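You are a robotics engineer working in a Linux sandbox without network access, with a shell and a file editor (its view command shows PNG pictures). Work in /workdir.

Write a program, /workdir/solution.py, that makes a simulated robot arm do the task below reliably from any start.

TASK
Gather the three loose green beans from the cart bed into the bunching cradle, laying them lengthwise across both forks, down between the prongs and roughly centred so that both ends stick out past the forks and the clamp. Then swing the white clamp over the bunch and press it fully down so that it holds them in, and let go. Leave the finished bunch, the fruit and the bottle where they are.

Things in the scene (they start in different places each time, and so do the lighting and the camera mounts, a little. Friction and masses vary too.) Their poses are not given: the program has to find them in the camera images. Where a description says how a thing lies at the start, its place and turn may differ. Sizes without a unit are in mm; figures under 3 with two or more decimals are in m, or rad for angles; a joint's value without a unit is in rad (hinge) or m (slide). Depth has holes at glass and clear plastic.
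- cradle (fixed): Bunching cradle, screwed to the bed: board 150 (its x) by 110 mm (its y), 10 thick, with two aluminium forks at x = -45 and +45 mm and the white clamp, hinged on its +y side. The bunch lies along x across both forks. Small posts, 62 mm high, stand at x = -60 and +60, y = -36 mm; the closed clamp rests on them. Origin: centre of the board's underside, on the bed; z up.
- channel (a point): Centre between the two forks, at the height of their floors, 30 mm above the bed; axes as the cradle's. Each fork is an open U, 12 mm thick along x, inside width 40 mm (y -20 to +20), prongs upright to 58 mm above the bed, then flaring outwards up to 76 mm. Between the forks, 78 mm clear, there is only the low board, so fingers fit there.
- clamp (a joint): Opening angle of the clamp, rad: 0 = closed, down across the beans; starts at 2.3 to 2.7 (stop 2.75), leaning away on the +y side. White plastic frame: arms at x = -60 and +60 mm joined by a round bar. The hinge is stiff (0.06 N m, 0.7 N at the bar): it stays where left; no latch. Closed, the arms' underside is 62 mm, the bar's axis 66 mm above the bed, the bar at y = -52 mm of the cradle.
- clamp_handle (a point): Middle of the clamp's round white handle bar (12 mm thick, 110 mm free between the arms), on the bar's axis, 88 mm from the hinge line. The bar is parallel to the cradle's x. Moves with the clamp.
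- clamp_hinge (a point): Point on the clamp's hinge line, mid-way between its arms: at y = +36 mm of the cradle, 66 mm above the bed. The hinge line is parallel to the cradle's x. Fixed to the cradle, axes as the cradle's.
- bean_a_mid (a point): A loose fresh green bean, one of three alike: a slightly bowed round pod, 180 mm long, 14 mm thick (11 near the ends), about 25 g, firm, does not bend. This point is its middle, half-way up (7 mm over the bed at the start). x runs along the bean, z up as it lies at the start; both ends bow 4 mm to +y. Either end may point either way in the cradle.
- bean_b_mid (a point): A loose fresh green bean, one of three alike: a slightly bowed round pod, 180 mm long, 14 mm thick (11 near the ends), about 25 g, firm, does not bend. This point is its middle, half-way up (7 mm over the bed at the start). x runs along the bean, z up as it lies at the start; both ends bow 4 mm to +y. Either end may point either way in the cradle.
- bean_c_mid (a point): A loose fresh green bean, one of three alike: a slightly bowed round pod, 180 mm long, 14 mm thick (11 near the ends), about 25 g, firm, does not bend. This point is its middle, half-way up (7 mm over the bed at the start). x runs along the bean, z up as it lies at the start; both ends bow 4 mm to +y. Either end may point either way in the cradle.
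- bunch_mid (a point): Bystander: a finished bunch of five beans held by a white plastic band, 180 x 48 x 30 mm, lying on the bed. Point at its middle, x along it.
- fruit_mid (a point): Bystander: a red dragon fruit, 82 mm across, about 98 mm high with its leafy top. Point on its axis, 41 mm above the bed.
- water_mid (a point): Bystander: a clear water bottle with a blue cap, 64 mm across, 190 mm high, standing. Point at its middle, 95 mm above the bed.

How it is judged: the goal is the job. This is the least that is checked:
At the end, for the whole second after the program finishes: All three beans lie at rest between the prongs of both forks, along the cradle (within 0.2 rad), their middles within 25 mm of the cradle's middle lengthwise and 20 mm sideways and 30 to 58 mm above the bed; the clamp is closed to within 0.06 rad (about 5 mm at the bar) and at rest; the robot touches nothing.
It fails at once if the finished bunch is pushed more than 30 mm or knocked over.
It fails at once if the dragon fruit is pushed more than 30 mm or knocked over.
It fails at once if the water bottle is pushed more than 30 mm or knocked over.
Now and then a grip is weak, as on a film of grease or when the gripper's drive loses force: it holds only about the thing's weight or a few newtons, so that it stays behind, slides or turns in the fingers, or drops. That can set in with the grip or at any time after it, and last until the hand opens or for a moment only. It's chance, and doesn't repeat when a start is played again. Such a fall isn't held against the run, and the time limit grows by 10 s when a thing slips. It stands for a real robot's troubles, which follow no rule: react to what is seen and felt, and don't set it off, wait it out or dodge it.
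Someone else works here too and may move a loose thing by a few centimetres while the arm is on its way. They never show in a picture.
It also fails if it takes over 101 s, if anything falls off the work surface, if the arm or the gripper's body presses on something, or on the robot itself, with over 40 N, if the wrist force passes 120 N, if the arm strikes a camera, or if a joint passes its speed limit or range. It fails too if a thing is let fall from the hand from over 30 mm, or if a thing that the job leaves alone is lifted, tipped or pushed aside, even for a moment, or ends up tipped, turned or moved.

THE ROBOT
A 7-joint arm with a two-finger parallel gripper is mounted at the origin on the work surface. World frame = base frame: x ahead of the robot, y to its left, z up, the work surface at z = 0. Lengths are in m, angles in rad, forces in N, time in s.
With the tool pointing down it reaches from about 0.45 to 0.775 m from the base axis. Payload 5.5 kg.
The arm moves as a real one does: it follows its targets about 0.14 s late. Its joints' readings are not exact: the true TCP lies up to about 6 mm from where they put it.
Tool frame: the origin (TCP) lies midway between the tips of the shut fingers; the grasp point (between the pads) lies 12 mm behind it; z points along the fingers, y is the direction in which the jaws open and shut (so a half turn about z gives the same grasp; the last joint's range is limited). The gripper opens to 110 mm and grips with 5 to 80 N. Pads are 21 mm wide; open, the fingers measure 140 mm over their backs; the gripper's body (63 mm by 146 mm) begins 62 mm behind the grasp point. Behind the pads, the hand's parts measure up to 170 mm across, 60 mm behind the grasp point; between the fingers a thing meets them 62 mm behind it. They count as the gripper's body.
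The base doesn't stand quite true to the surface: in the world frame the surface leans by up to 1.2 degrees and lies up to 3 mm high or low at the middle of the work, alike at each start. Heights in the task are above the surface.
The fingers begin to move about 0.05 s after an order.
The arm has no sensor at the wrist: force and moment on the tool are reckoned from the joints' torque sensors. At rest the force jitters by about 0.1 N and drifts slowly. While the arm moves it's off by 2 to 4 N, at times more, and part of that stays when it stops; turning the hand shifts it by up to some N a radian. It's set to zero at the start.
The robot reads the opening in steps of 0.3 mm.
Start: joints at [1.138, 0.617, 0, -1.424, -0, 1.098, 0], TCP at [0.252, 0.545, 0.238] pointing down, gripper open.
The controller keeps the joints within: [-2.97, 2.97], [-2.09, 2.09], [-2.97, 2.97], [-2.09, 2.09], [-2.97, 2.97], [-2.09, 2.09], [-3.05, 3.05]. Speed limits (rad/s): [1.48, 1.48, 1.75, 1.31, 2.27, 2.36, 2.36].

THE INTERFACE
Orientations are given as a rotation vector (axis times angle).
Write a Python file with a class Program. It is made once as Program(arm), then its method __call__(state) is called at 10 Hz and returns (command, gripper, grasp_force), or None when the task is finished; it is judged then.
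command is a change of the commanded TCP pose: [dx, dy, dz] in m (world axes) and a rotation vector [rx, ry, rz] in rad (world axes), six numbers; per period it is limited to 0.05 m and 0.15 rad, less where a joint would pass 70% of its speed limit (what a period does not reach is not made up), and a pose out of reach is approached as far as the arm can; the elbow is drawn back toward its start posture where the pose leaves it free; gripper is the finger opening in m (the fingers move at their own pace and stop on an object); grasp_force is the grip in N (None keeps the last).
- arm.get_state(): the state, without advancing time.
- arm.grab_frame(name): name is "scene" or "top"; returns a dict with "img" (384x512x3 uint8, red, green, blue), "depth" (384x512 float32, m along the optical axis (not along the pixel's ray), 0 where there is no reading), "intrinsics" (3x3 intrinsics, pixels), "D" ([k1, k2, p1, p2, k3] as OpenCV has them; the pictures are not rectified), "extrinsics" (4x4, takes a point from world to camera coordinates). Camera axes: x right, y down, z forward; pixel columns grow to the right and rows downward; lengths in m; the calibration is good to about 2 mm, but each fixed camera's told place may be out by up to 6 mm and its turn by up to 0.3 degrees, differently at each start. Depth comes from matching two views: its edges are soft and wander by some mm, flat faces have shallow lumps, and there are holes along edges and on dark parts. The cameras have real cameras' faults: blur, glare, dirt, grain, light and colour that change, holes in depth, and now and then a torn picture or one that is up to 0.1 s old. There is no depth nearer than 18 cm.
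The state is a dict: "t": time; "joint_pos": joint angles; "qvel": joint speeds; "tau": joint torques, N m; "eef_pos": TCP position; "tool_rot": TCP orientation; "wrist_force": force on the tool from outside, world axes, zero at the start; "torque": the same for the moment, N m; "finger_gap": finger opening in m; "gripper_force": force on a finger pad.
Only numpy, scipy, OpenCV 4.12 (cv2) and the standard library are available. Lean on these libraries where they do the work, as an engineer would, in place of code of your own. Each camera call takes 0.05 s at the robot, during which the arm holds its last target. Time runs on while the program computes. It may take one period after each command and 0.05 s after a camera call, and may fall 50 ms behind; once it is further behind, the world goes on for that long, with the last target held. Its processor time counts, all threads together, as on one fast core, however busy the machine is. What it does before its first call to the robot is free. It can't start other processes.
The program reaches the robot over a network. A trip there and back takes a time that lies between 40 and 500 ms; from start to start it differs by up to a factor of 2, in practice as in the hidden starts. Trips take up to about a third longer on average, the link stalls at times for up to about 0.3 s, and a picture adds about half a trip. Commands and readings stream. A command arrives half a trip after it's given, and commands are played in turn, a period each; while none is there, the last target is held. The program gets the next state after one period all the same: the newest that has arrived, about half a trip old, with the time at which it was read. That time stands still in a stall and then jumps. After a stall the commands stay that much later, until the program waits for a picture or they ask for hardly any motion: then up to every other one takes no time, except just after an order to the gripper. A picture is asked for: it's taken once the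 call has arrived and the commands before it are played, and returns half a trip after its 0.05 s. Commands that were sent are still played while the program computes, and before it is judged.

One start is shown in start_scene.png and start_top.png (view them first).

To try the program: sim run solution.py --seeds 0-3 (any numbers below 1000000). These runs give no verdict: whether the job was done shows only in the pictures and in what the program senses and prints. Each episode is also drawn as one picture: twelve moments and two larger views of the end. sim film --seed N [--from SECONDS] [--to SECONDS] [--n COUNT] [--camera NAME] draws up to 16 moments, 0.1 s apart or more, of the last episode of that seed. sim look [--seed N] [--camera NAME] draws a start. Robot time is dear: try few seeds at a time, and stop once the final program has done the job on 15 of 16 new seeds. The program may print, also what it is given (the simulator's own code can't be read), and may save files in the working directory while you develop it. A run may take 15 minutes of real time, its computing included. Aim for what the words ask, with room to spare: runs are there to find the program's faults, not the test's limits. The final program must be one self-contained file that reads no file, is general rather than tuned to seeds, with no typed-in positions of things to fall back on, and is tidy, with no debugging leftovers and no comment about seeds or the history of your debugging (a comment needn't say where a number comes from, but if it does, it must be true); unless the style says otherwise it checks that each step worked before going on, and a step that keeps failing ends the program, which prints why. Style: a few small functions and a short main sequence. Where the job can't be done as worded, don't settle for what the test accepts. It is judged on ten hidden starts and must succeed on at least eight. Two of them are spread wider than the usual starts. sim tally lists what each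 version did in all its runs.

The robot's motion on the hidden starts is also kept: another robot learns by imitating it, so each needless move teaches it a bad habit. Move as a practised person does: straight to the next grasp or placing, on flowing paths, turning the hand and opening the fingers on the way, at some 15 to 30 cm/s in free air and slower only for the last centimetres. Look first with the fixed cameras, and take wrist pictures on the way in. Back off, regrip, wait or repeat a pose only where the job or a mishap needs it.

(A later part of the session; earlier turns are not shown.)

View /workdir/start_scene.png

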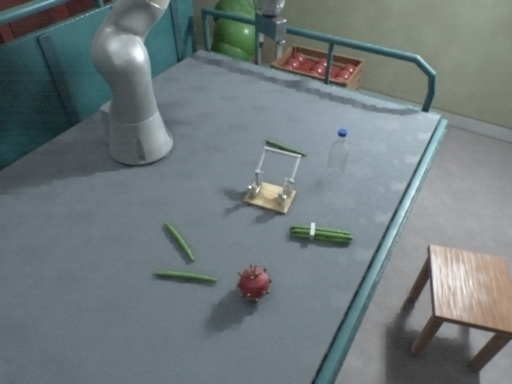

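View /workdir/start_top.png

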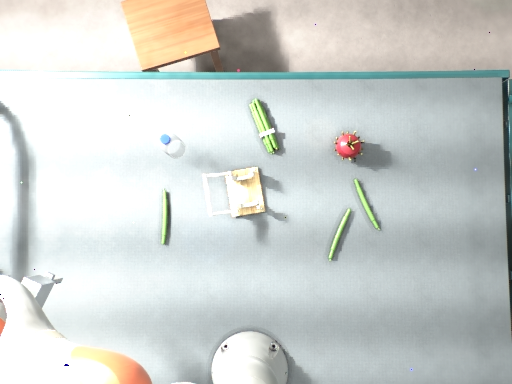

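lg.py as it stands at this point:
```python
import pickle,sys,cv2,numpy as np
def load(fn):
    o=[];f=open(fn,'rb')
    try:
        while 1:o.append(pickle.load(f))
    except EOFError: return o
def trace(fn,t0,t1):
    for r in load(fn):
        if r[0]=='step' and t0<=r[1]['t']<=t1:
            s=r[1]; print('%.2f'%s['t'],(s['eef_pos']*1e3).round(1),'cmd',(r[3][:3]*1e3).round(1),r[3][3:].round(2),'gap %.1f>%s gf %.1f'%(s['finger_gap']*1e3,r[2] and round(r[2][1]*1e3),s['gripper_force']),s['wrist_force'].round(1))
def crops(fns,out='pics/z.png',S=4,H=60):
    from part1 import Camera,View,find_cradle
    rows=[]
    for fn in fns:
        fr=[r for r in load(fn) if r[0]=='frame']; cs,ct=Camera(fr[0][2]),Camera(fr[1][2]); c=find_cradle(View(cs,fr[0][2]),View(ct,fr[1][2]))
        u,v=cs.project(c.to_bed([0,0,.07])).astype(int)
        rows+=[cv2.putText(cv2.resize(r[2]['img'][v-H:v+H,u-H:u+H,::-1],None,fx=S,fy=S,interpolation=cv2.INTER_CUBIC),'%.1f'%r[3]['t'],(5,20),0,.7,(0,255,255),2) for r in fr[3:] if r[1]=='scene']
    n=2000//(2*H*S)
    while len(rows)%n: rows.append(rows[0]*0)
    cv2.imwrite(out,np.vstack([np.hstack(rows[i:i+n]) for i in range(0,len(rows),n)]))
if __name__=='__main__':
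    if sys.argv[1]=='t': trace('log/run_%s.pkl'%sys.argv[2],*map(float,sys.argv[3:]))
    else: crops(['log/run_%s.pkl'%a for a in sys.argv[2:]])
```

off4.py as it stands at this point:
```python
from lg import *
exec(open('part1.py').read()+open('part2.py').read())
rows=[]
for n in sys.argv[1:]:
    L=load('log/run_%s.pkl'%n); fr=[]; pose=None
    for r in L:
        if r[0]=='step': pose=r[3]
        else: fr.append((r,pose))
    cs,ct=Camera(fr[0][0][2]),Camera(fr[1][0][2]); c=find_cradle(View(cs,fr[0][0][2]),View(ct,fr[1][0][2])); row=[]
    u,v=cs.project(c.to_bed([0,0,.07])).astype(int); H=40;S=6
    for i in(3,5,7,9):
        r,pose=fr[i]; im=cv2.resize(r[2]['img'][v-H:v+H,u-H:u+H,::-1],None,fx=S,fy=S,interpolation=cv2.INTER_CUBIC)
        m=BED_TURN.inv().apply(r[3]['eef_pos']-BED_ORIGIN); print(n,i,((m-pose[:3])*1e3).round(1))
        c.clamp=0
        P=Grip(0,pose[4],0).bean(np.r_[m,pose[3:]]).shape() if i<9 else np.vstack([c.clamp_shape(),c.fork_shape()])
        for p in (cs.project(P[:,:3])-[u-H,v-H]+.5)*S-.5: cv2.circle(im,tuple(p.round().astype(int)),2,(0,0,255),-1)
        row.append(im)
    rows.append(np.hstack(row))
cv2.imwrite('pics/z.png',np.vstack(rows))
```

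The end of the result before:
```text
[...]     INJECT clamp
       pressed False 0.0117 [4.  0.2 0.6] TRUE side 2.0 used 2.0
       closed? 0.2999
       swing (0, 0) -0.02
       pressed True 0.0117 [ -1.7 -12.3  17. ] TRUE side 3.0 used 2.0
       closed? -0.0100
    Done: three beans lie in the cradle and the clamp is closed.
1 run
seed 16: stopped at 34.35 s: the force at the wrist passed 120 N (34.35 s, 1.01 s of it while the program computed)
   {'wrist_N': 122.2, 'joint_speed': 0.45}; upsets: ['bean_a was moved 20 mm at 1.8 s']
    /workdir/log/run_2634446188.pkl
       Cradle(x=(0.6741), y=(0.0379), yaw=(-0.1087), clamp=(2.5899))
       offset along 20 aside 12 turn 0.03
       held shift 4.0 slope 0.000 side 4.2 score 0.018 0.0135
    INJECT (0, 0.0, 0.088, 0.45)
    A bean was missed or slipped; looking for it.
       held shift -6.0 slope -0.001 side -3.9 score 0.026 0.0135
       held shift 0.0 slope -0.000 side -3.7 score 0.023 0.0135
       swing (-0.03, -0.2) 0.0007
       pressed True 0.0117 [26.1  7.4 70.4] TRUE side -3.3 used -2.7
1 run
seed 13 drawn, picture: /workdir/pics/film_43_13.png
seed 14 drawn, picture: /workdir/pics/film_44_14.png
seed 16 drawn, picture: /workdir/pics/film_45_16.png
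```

```bash
cd /workdir; python3 lg.py c 2634446188; sed -n '/seed 16: st/,$p' out.txt | cut -c1-130 | grep -A12 INJ; python3 lg.py t 2634446188 31 35 | cut -c1-130; sim film --seed 16 --from 29 --to 34.3 --n 8 --camera top
```

View /workdir/pics/film_45_16.png

View /workdir/pics/film_43_13.png

```text
    INJECT (0, 0.0, 0.088, 0.45)
    A bean was missed or slipped; looking for it.
    15.2 look scene
       bean? [ 0.562 -0.224] 0.62 0.083
       Grip(shift=0, lean=0, opening=0.06) [ 0.562 -0.224  0.002  0.616  0.   ] None
    17.0 look scene
       bean? [ 0.571 -0.328] 2.94 0.097
       bean? [ 0.564 -0.224] 0.62 0.082
       offset along 1 aside 2 turn 0.00
       offset along 2 aside 1 turn 0.01
       Grip(shift=0, lean=0, opening=0.06) [ 0.562 -0.224  0.002  0.616  0.   ] None
    20.4 look scene
       held shift -6.0 slope -0.001 side -3.9 score 0.026 0.013515000000000001
31.08 [659.9 158.1  91.8] cmd [659.8 151.7  98.6] [-0.11 -0.2 ] gap 11.7>0 gf 8.0 [-3.7  0.3  0.6]
31.19 [659.9 158.1  91.9] cmd [659.5 149.1 102.3] [-0.11 -0.2 ] gap 11.7>0 gf 8.0 [-3.2  0.7 -1.1]
31.29 [659.8 157.6  92.6] cmd [659.1 145.4 106.9] [-0.11 -0.2 ] gap 11.7>0 gf 8.0 [-3.   0.7 -2.6]
31.39 [659.7 156.3  94.6] cmd [658.5 140.3 112.3] [-0.11 -0.2 ] gap 11.7>0 gf 8.0 [-2.7  1.7 -2.9]
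31.49 [659.4 154.1  97.9] cmd [657.8 133.9 118.1] [-0.11 -0.2 ] gap 11.7>0 gf 8.0 [-2.4  3.  -3.1]
31.59 [659.1 150.9 102.3] cmd [657.  126.  123.7] [-0.11 -0.2 ] gap 11.7>0 gf 8.0 [-3.1  4.6 -1.6]
31.69 [658.6 146.4 107.5] cmd [655.9 116.7 128.9] [-0.11 -0.2 ] gap 11.7>0 gf 8.0 [-3.4  6.6  0.8]
31.79 [658.  140.6 113.2] cmd [654.8 106.  133.1] [-0.11 -0.2 ] gap 11.7>0 gf 8.0 [-4.3  8.6  3.2]
31.89 [657.3 133.4 119.1] cmd [653.5  94.3 136. ] [-0.11 -0.2 ] gap 11.7>0 gf 8.0 [-6.2 11.5  7.5]
31.99 [656.5 124.6 124.5] cmd [652.1  81.8 137.3] [-0.11 -0.2 ] gap 11.7>0 gf 8.0 [-4.   7.3  4.7]
32.09 [655.4 114.2 129. ] cmd [650.7  68.8 136.7] [-0.11 -0.2 ] gap 11.7>0 gf 8.0 [-3.6  7.1  3.2]
32.19 [654.2 102.7 132.3] cmd [649.3  55.9 134.2] [-0.11 -0.2 ] gap 11.7>0 gf 8.0 [-2.2  4.2  1.9]
32.29 [652.9  90.5 134.1] cmd [647.9  43.4 129.6] [-0.11 -0.2 ] gap 11.7>0 gf 8.0 [-1.9  5.   2.2]
32.39 [651.6  77.7 134.2] cmd [646.7  31.9 123.3] [-0.11 -0.2 ] gap 11.7>0 gf 8.0 [-1.6  3.8  2.2]
32.49 [650.2  64.8 132.4] cmd [645.6  21.5 115.5] [-0.11 -0.2 ] gap 11.7>0 gf 8.0 [-1.   3.9  1.5]
32.59 [648.8  52.2 128.6] cmd [644.6  12.7 106.4] [-0.11 -0.2 ] gap 11.7>0 gf 8.0 [-1.3  2.5  1.4]
32.69 [647.5  40.4 123. ] cmd [643.8   5.5  96.7] [-0.11 -0.2 ] gap 11.7>0 gf 8.0 [-0.9  2.6  2.4]
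32.79 [646.4  29.7 115.8] cmd [643.2  -0.   86.6] [-0.11 -0.2 ] gap 11.7>0 gf 8.0 [-1.6  2.6  2.4]
32.89 [645.4  20.3 107.4] cmd [642.8  -3.9  76.6] [-0.11 -0.2 ] gap 11.7>0 gf 8.0 [-2.2  2.1  1.7]
32.99 [644.6  12.5  98.1] cmd [642.5  -6.4  67.2] [-0.11 -0.2 ] gap 11.7>0 gf 8.0 [-0.9  2.2  2.1]
33.09 [643.9   6.4  88.3] cmd [642.4  -7.8  58.7] [-0.11 -0.2 ] gap 11.7>0 gf 8.0 [0.1 2.3 1.7]
33.19 [643.4   1.9  78.5] cmd [642.3  -8.2  51.3] [-0.11 -0.2 ] gap 11.7>0 gf 8.0 [-0.4  4.   0.8]
33.29 [643.8  -1.   69.7] cmd [642.3  -8.2  45.3] [-0.11 -0.2 ] gap 11.7>0 gf 16.2 [ 1.5  7.7 24. ]
33.39 [644.8  -2.7  62. ] cmd [642.3  -8.2  40.8] [-0.11 -0.2 ] gap 11.7>0 gf 21.6 [ 8.5  7.4 36.3]
33.49 [645.8  -3.6  55.2] cmd [642.3  -8.2  38. ] [-0.11 -0.2 ] gap 11.7>0 gf 31.6 [11.3  5.2 52. ]
33.59 [646.8  -4.   49.7] cmd [642.3  -8.2  37. ] [-0.11 -0.2 ] gap 11.7>0 gf 33.8 [17.7  6.  69.6]
33.68 [647.6  -4.1  45.7] cmd [642.3  -8.2  37. ] [-0.11 -0.2 ] gap 11.7>28 gf 30.6 [22.3  5.  70. ]
33.79 [648.2  -4.1  42.5] cmd [642.3  -8.2  37. ] [-0.11 -0.2 ] gap 11.7>28 gf 32.9 [23.8  4.9 75. ]
33.89 [648.3  -5.5  40.9] cmd [642.3  -8.2  37. ] [-0.11 -0.2 ] gap 15.8>28 gf 25.8 [ 33.1 -19.1  59.1]
33.99 [648.4  -6.2  40.3] cmd [641.9  -8.2  39.2] [-0.11 -0.2 ] gap 17.3>28 gf 26.0 [ 33.4 -18.   59.6]
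34.09 [648.4  -6.2  40.2] cmd [640.1  -8.   47.7] [-0.11 -0.2 ] gap 17.6>28 gf 26.0 [ 33.5 -17.9  59.7]
34.19 [648.3  -6.2  40.4] cmd [636.7  -7.6  64.9] [-0.11 -0.2 ] gap 17.6>28 gf 27.4 [ 39.2 -18.5  46.9]
34.29 [647.8  -6.4  41.8] cmd [631.9  -7.1  88.5] [-0.11 -0.2 ] gap 18.4>28 gf 39.3 [ 81.4 -24.4 -40.3]
picture: /workdir/pics/part_3_16.png
```

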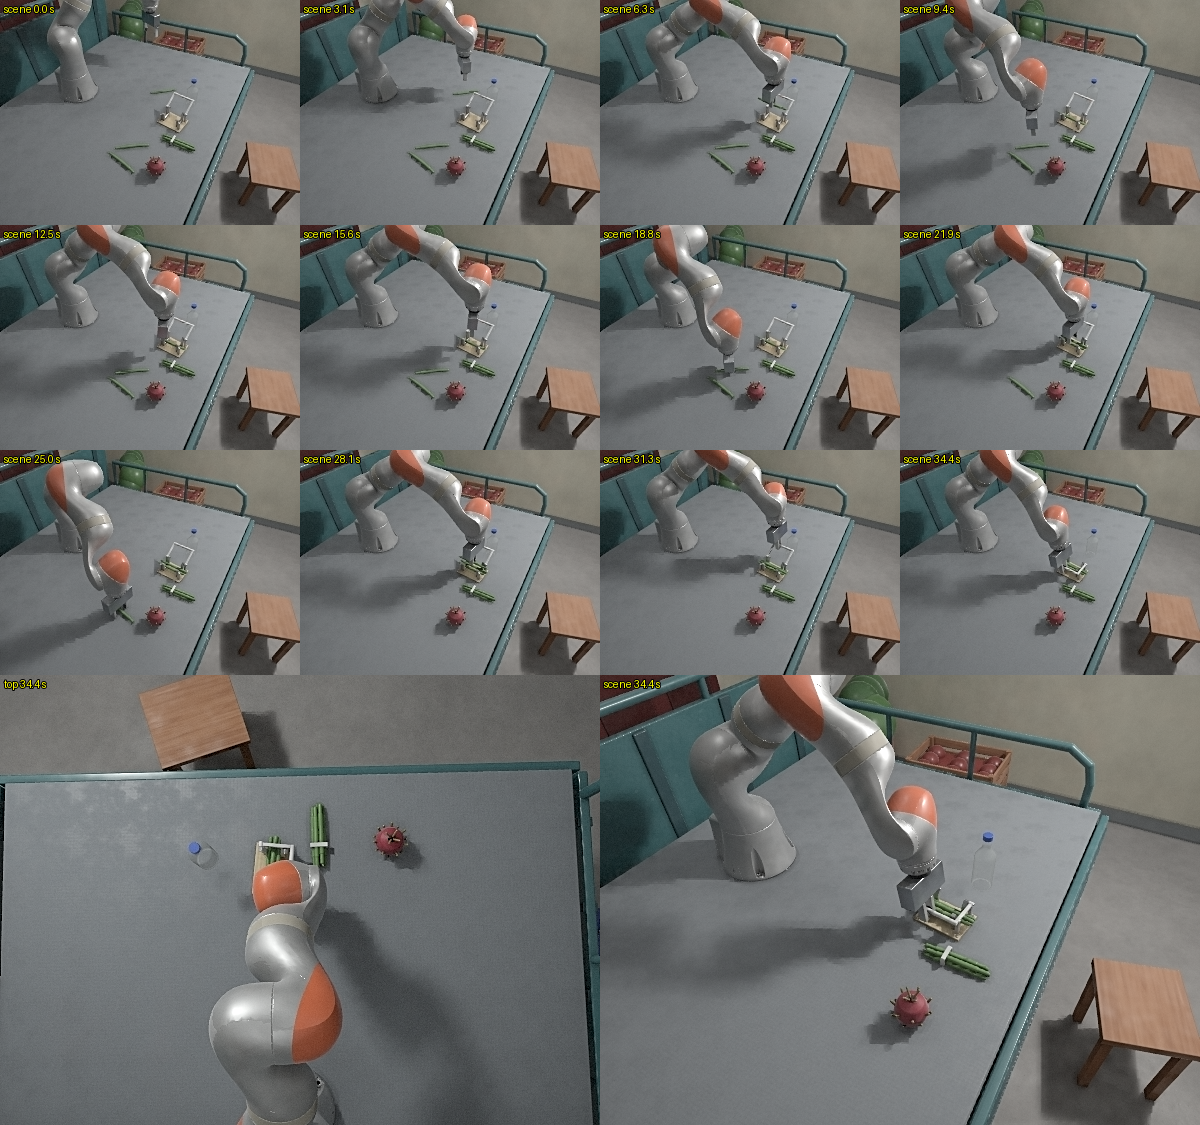

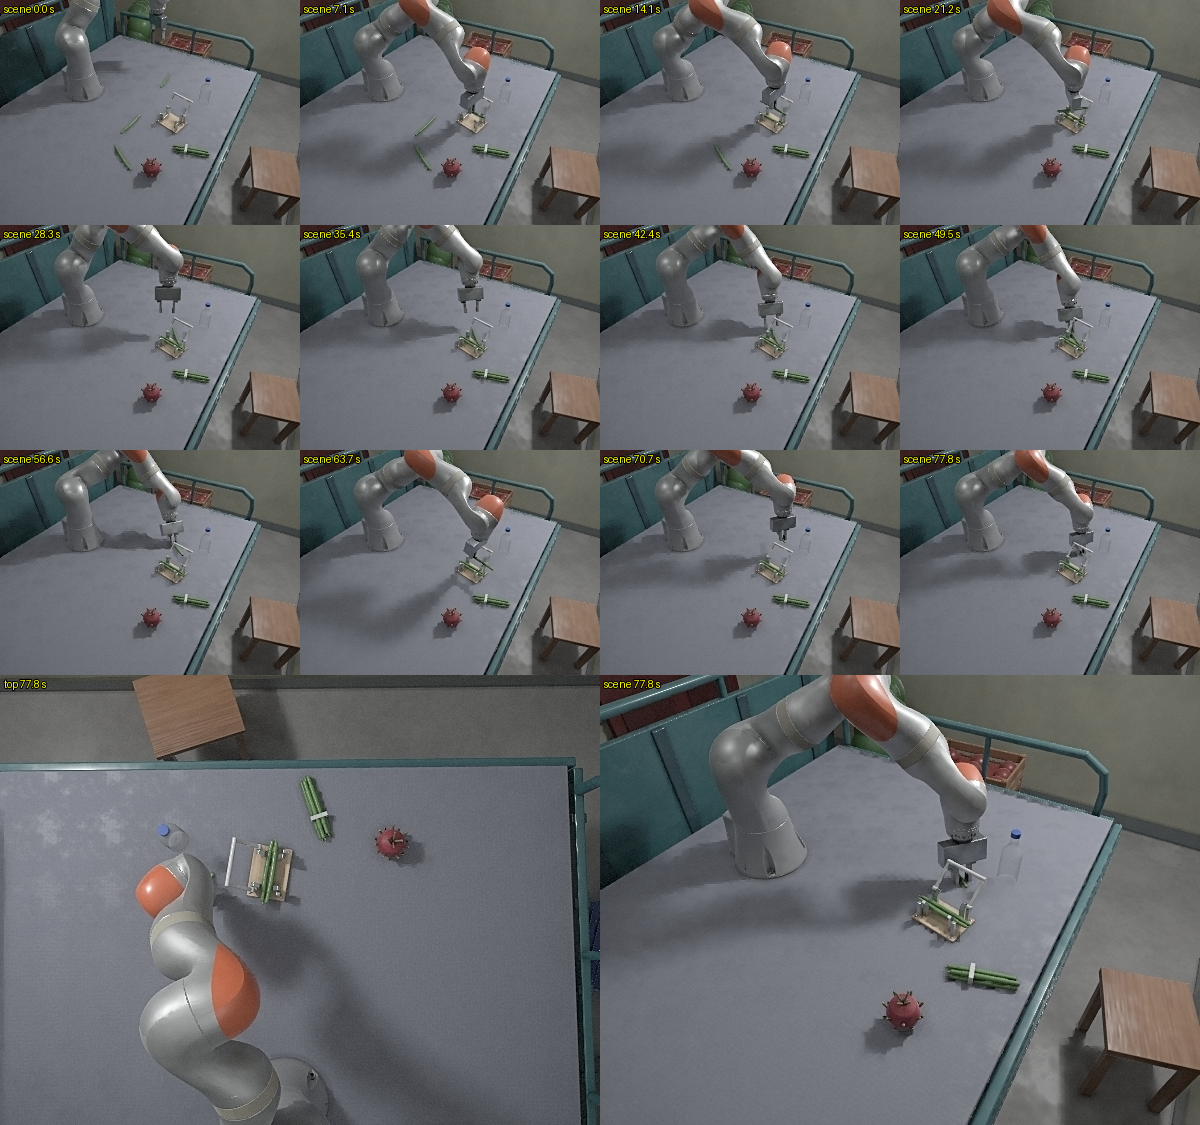

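```bash
cd /workdir; cat > off8.py <<'E'
from lg import *
import re
exec(re.sub(r'.*#DBG\n','',open('part1.py').read()+open('part2.py').read()))
class A:
    def get_state(s): return s.st
    def grab_frame(s,n): return s.q.pop(0)
L=load('log/run_2543621150.pkl'); fr=[]; pose=None
for r in L:
    if r[0]=='step': pose=r[3]
    else: fr.append((r,pose))
a=A(); a.st=fr[0][0][3]; a.q=[fr[0][0][2],fr[1][0][2]]; rb=Robot(a); job=Job(rb); cam=rb.cameras['scene']; row=[]
for r,p in fr[-5:]:
    rb.pose=np.r_[p,0][:len(rb.pose)]; rb.opening=.06; a.q=[r[2]]; v=job.look_at_bed(); g=View(cam,r[2]).green; h=v.hidden.copy(); B=find_beans([v],1); print(r[3]['t'],B)
    u,w=cam.project(np.array([.6,.2,.05])).astype(int); H=50;S=4; col=[]
    for x in(r[2]['img'][:,:,::-1],np.dstack([h*120,g/.2*255,g*0]).clip(0,255).astype(np.uint8)):
        im=cv2.resize(x[w-H:w+H,u-H:u+H],None,fx=S,fy=S,interpolation=cv2.INTER_CUBIC)
        for b in B:
          for p in (cam.project(b.shape()[:,:3])-[u-H,w-H]+.5)*S-.5: cv2.circle(im,tuple(p.round().astype(int)),1,(0,0,255),-1)
        col.append(im)
    row.append(np.vstack(col))
cv2.imwrite('pics/z.png',np.hstack(row))
E
python3 off8.py
```

View /workdir/pics/z.png

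```text
53.9583 [Rod(mid=array([0.63426511, 0.11912797, 0.007     ]), yaw=np.float64(2.469522451910866), slope=0.0)]
58.65 [Rod(mid=array([0.62094027, 0.21937988, 0.007     ]), yaw=np.float64(2.5022302265499956), slope=0.0)]
63.4417 [Rod(mid=array([0.65127248, 0.15785836, 0.007     ]), yaw=np.float64(2.8944128988563222), slope=0.0)]
68.3833 [Rod(mid=array([0.61858377, 0.22118486, 0.007     ]), yaw=np.float64(2.5772928352688678), slope=0.0)]
73.0833 [Rod(mid=array([0.65945079, 0.15469039, 0.007     ]), yaw=np.float64(2.8633946158244417), slope=0.0)]
```

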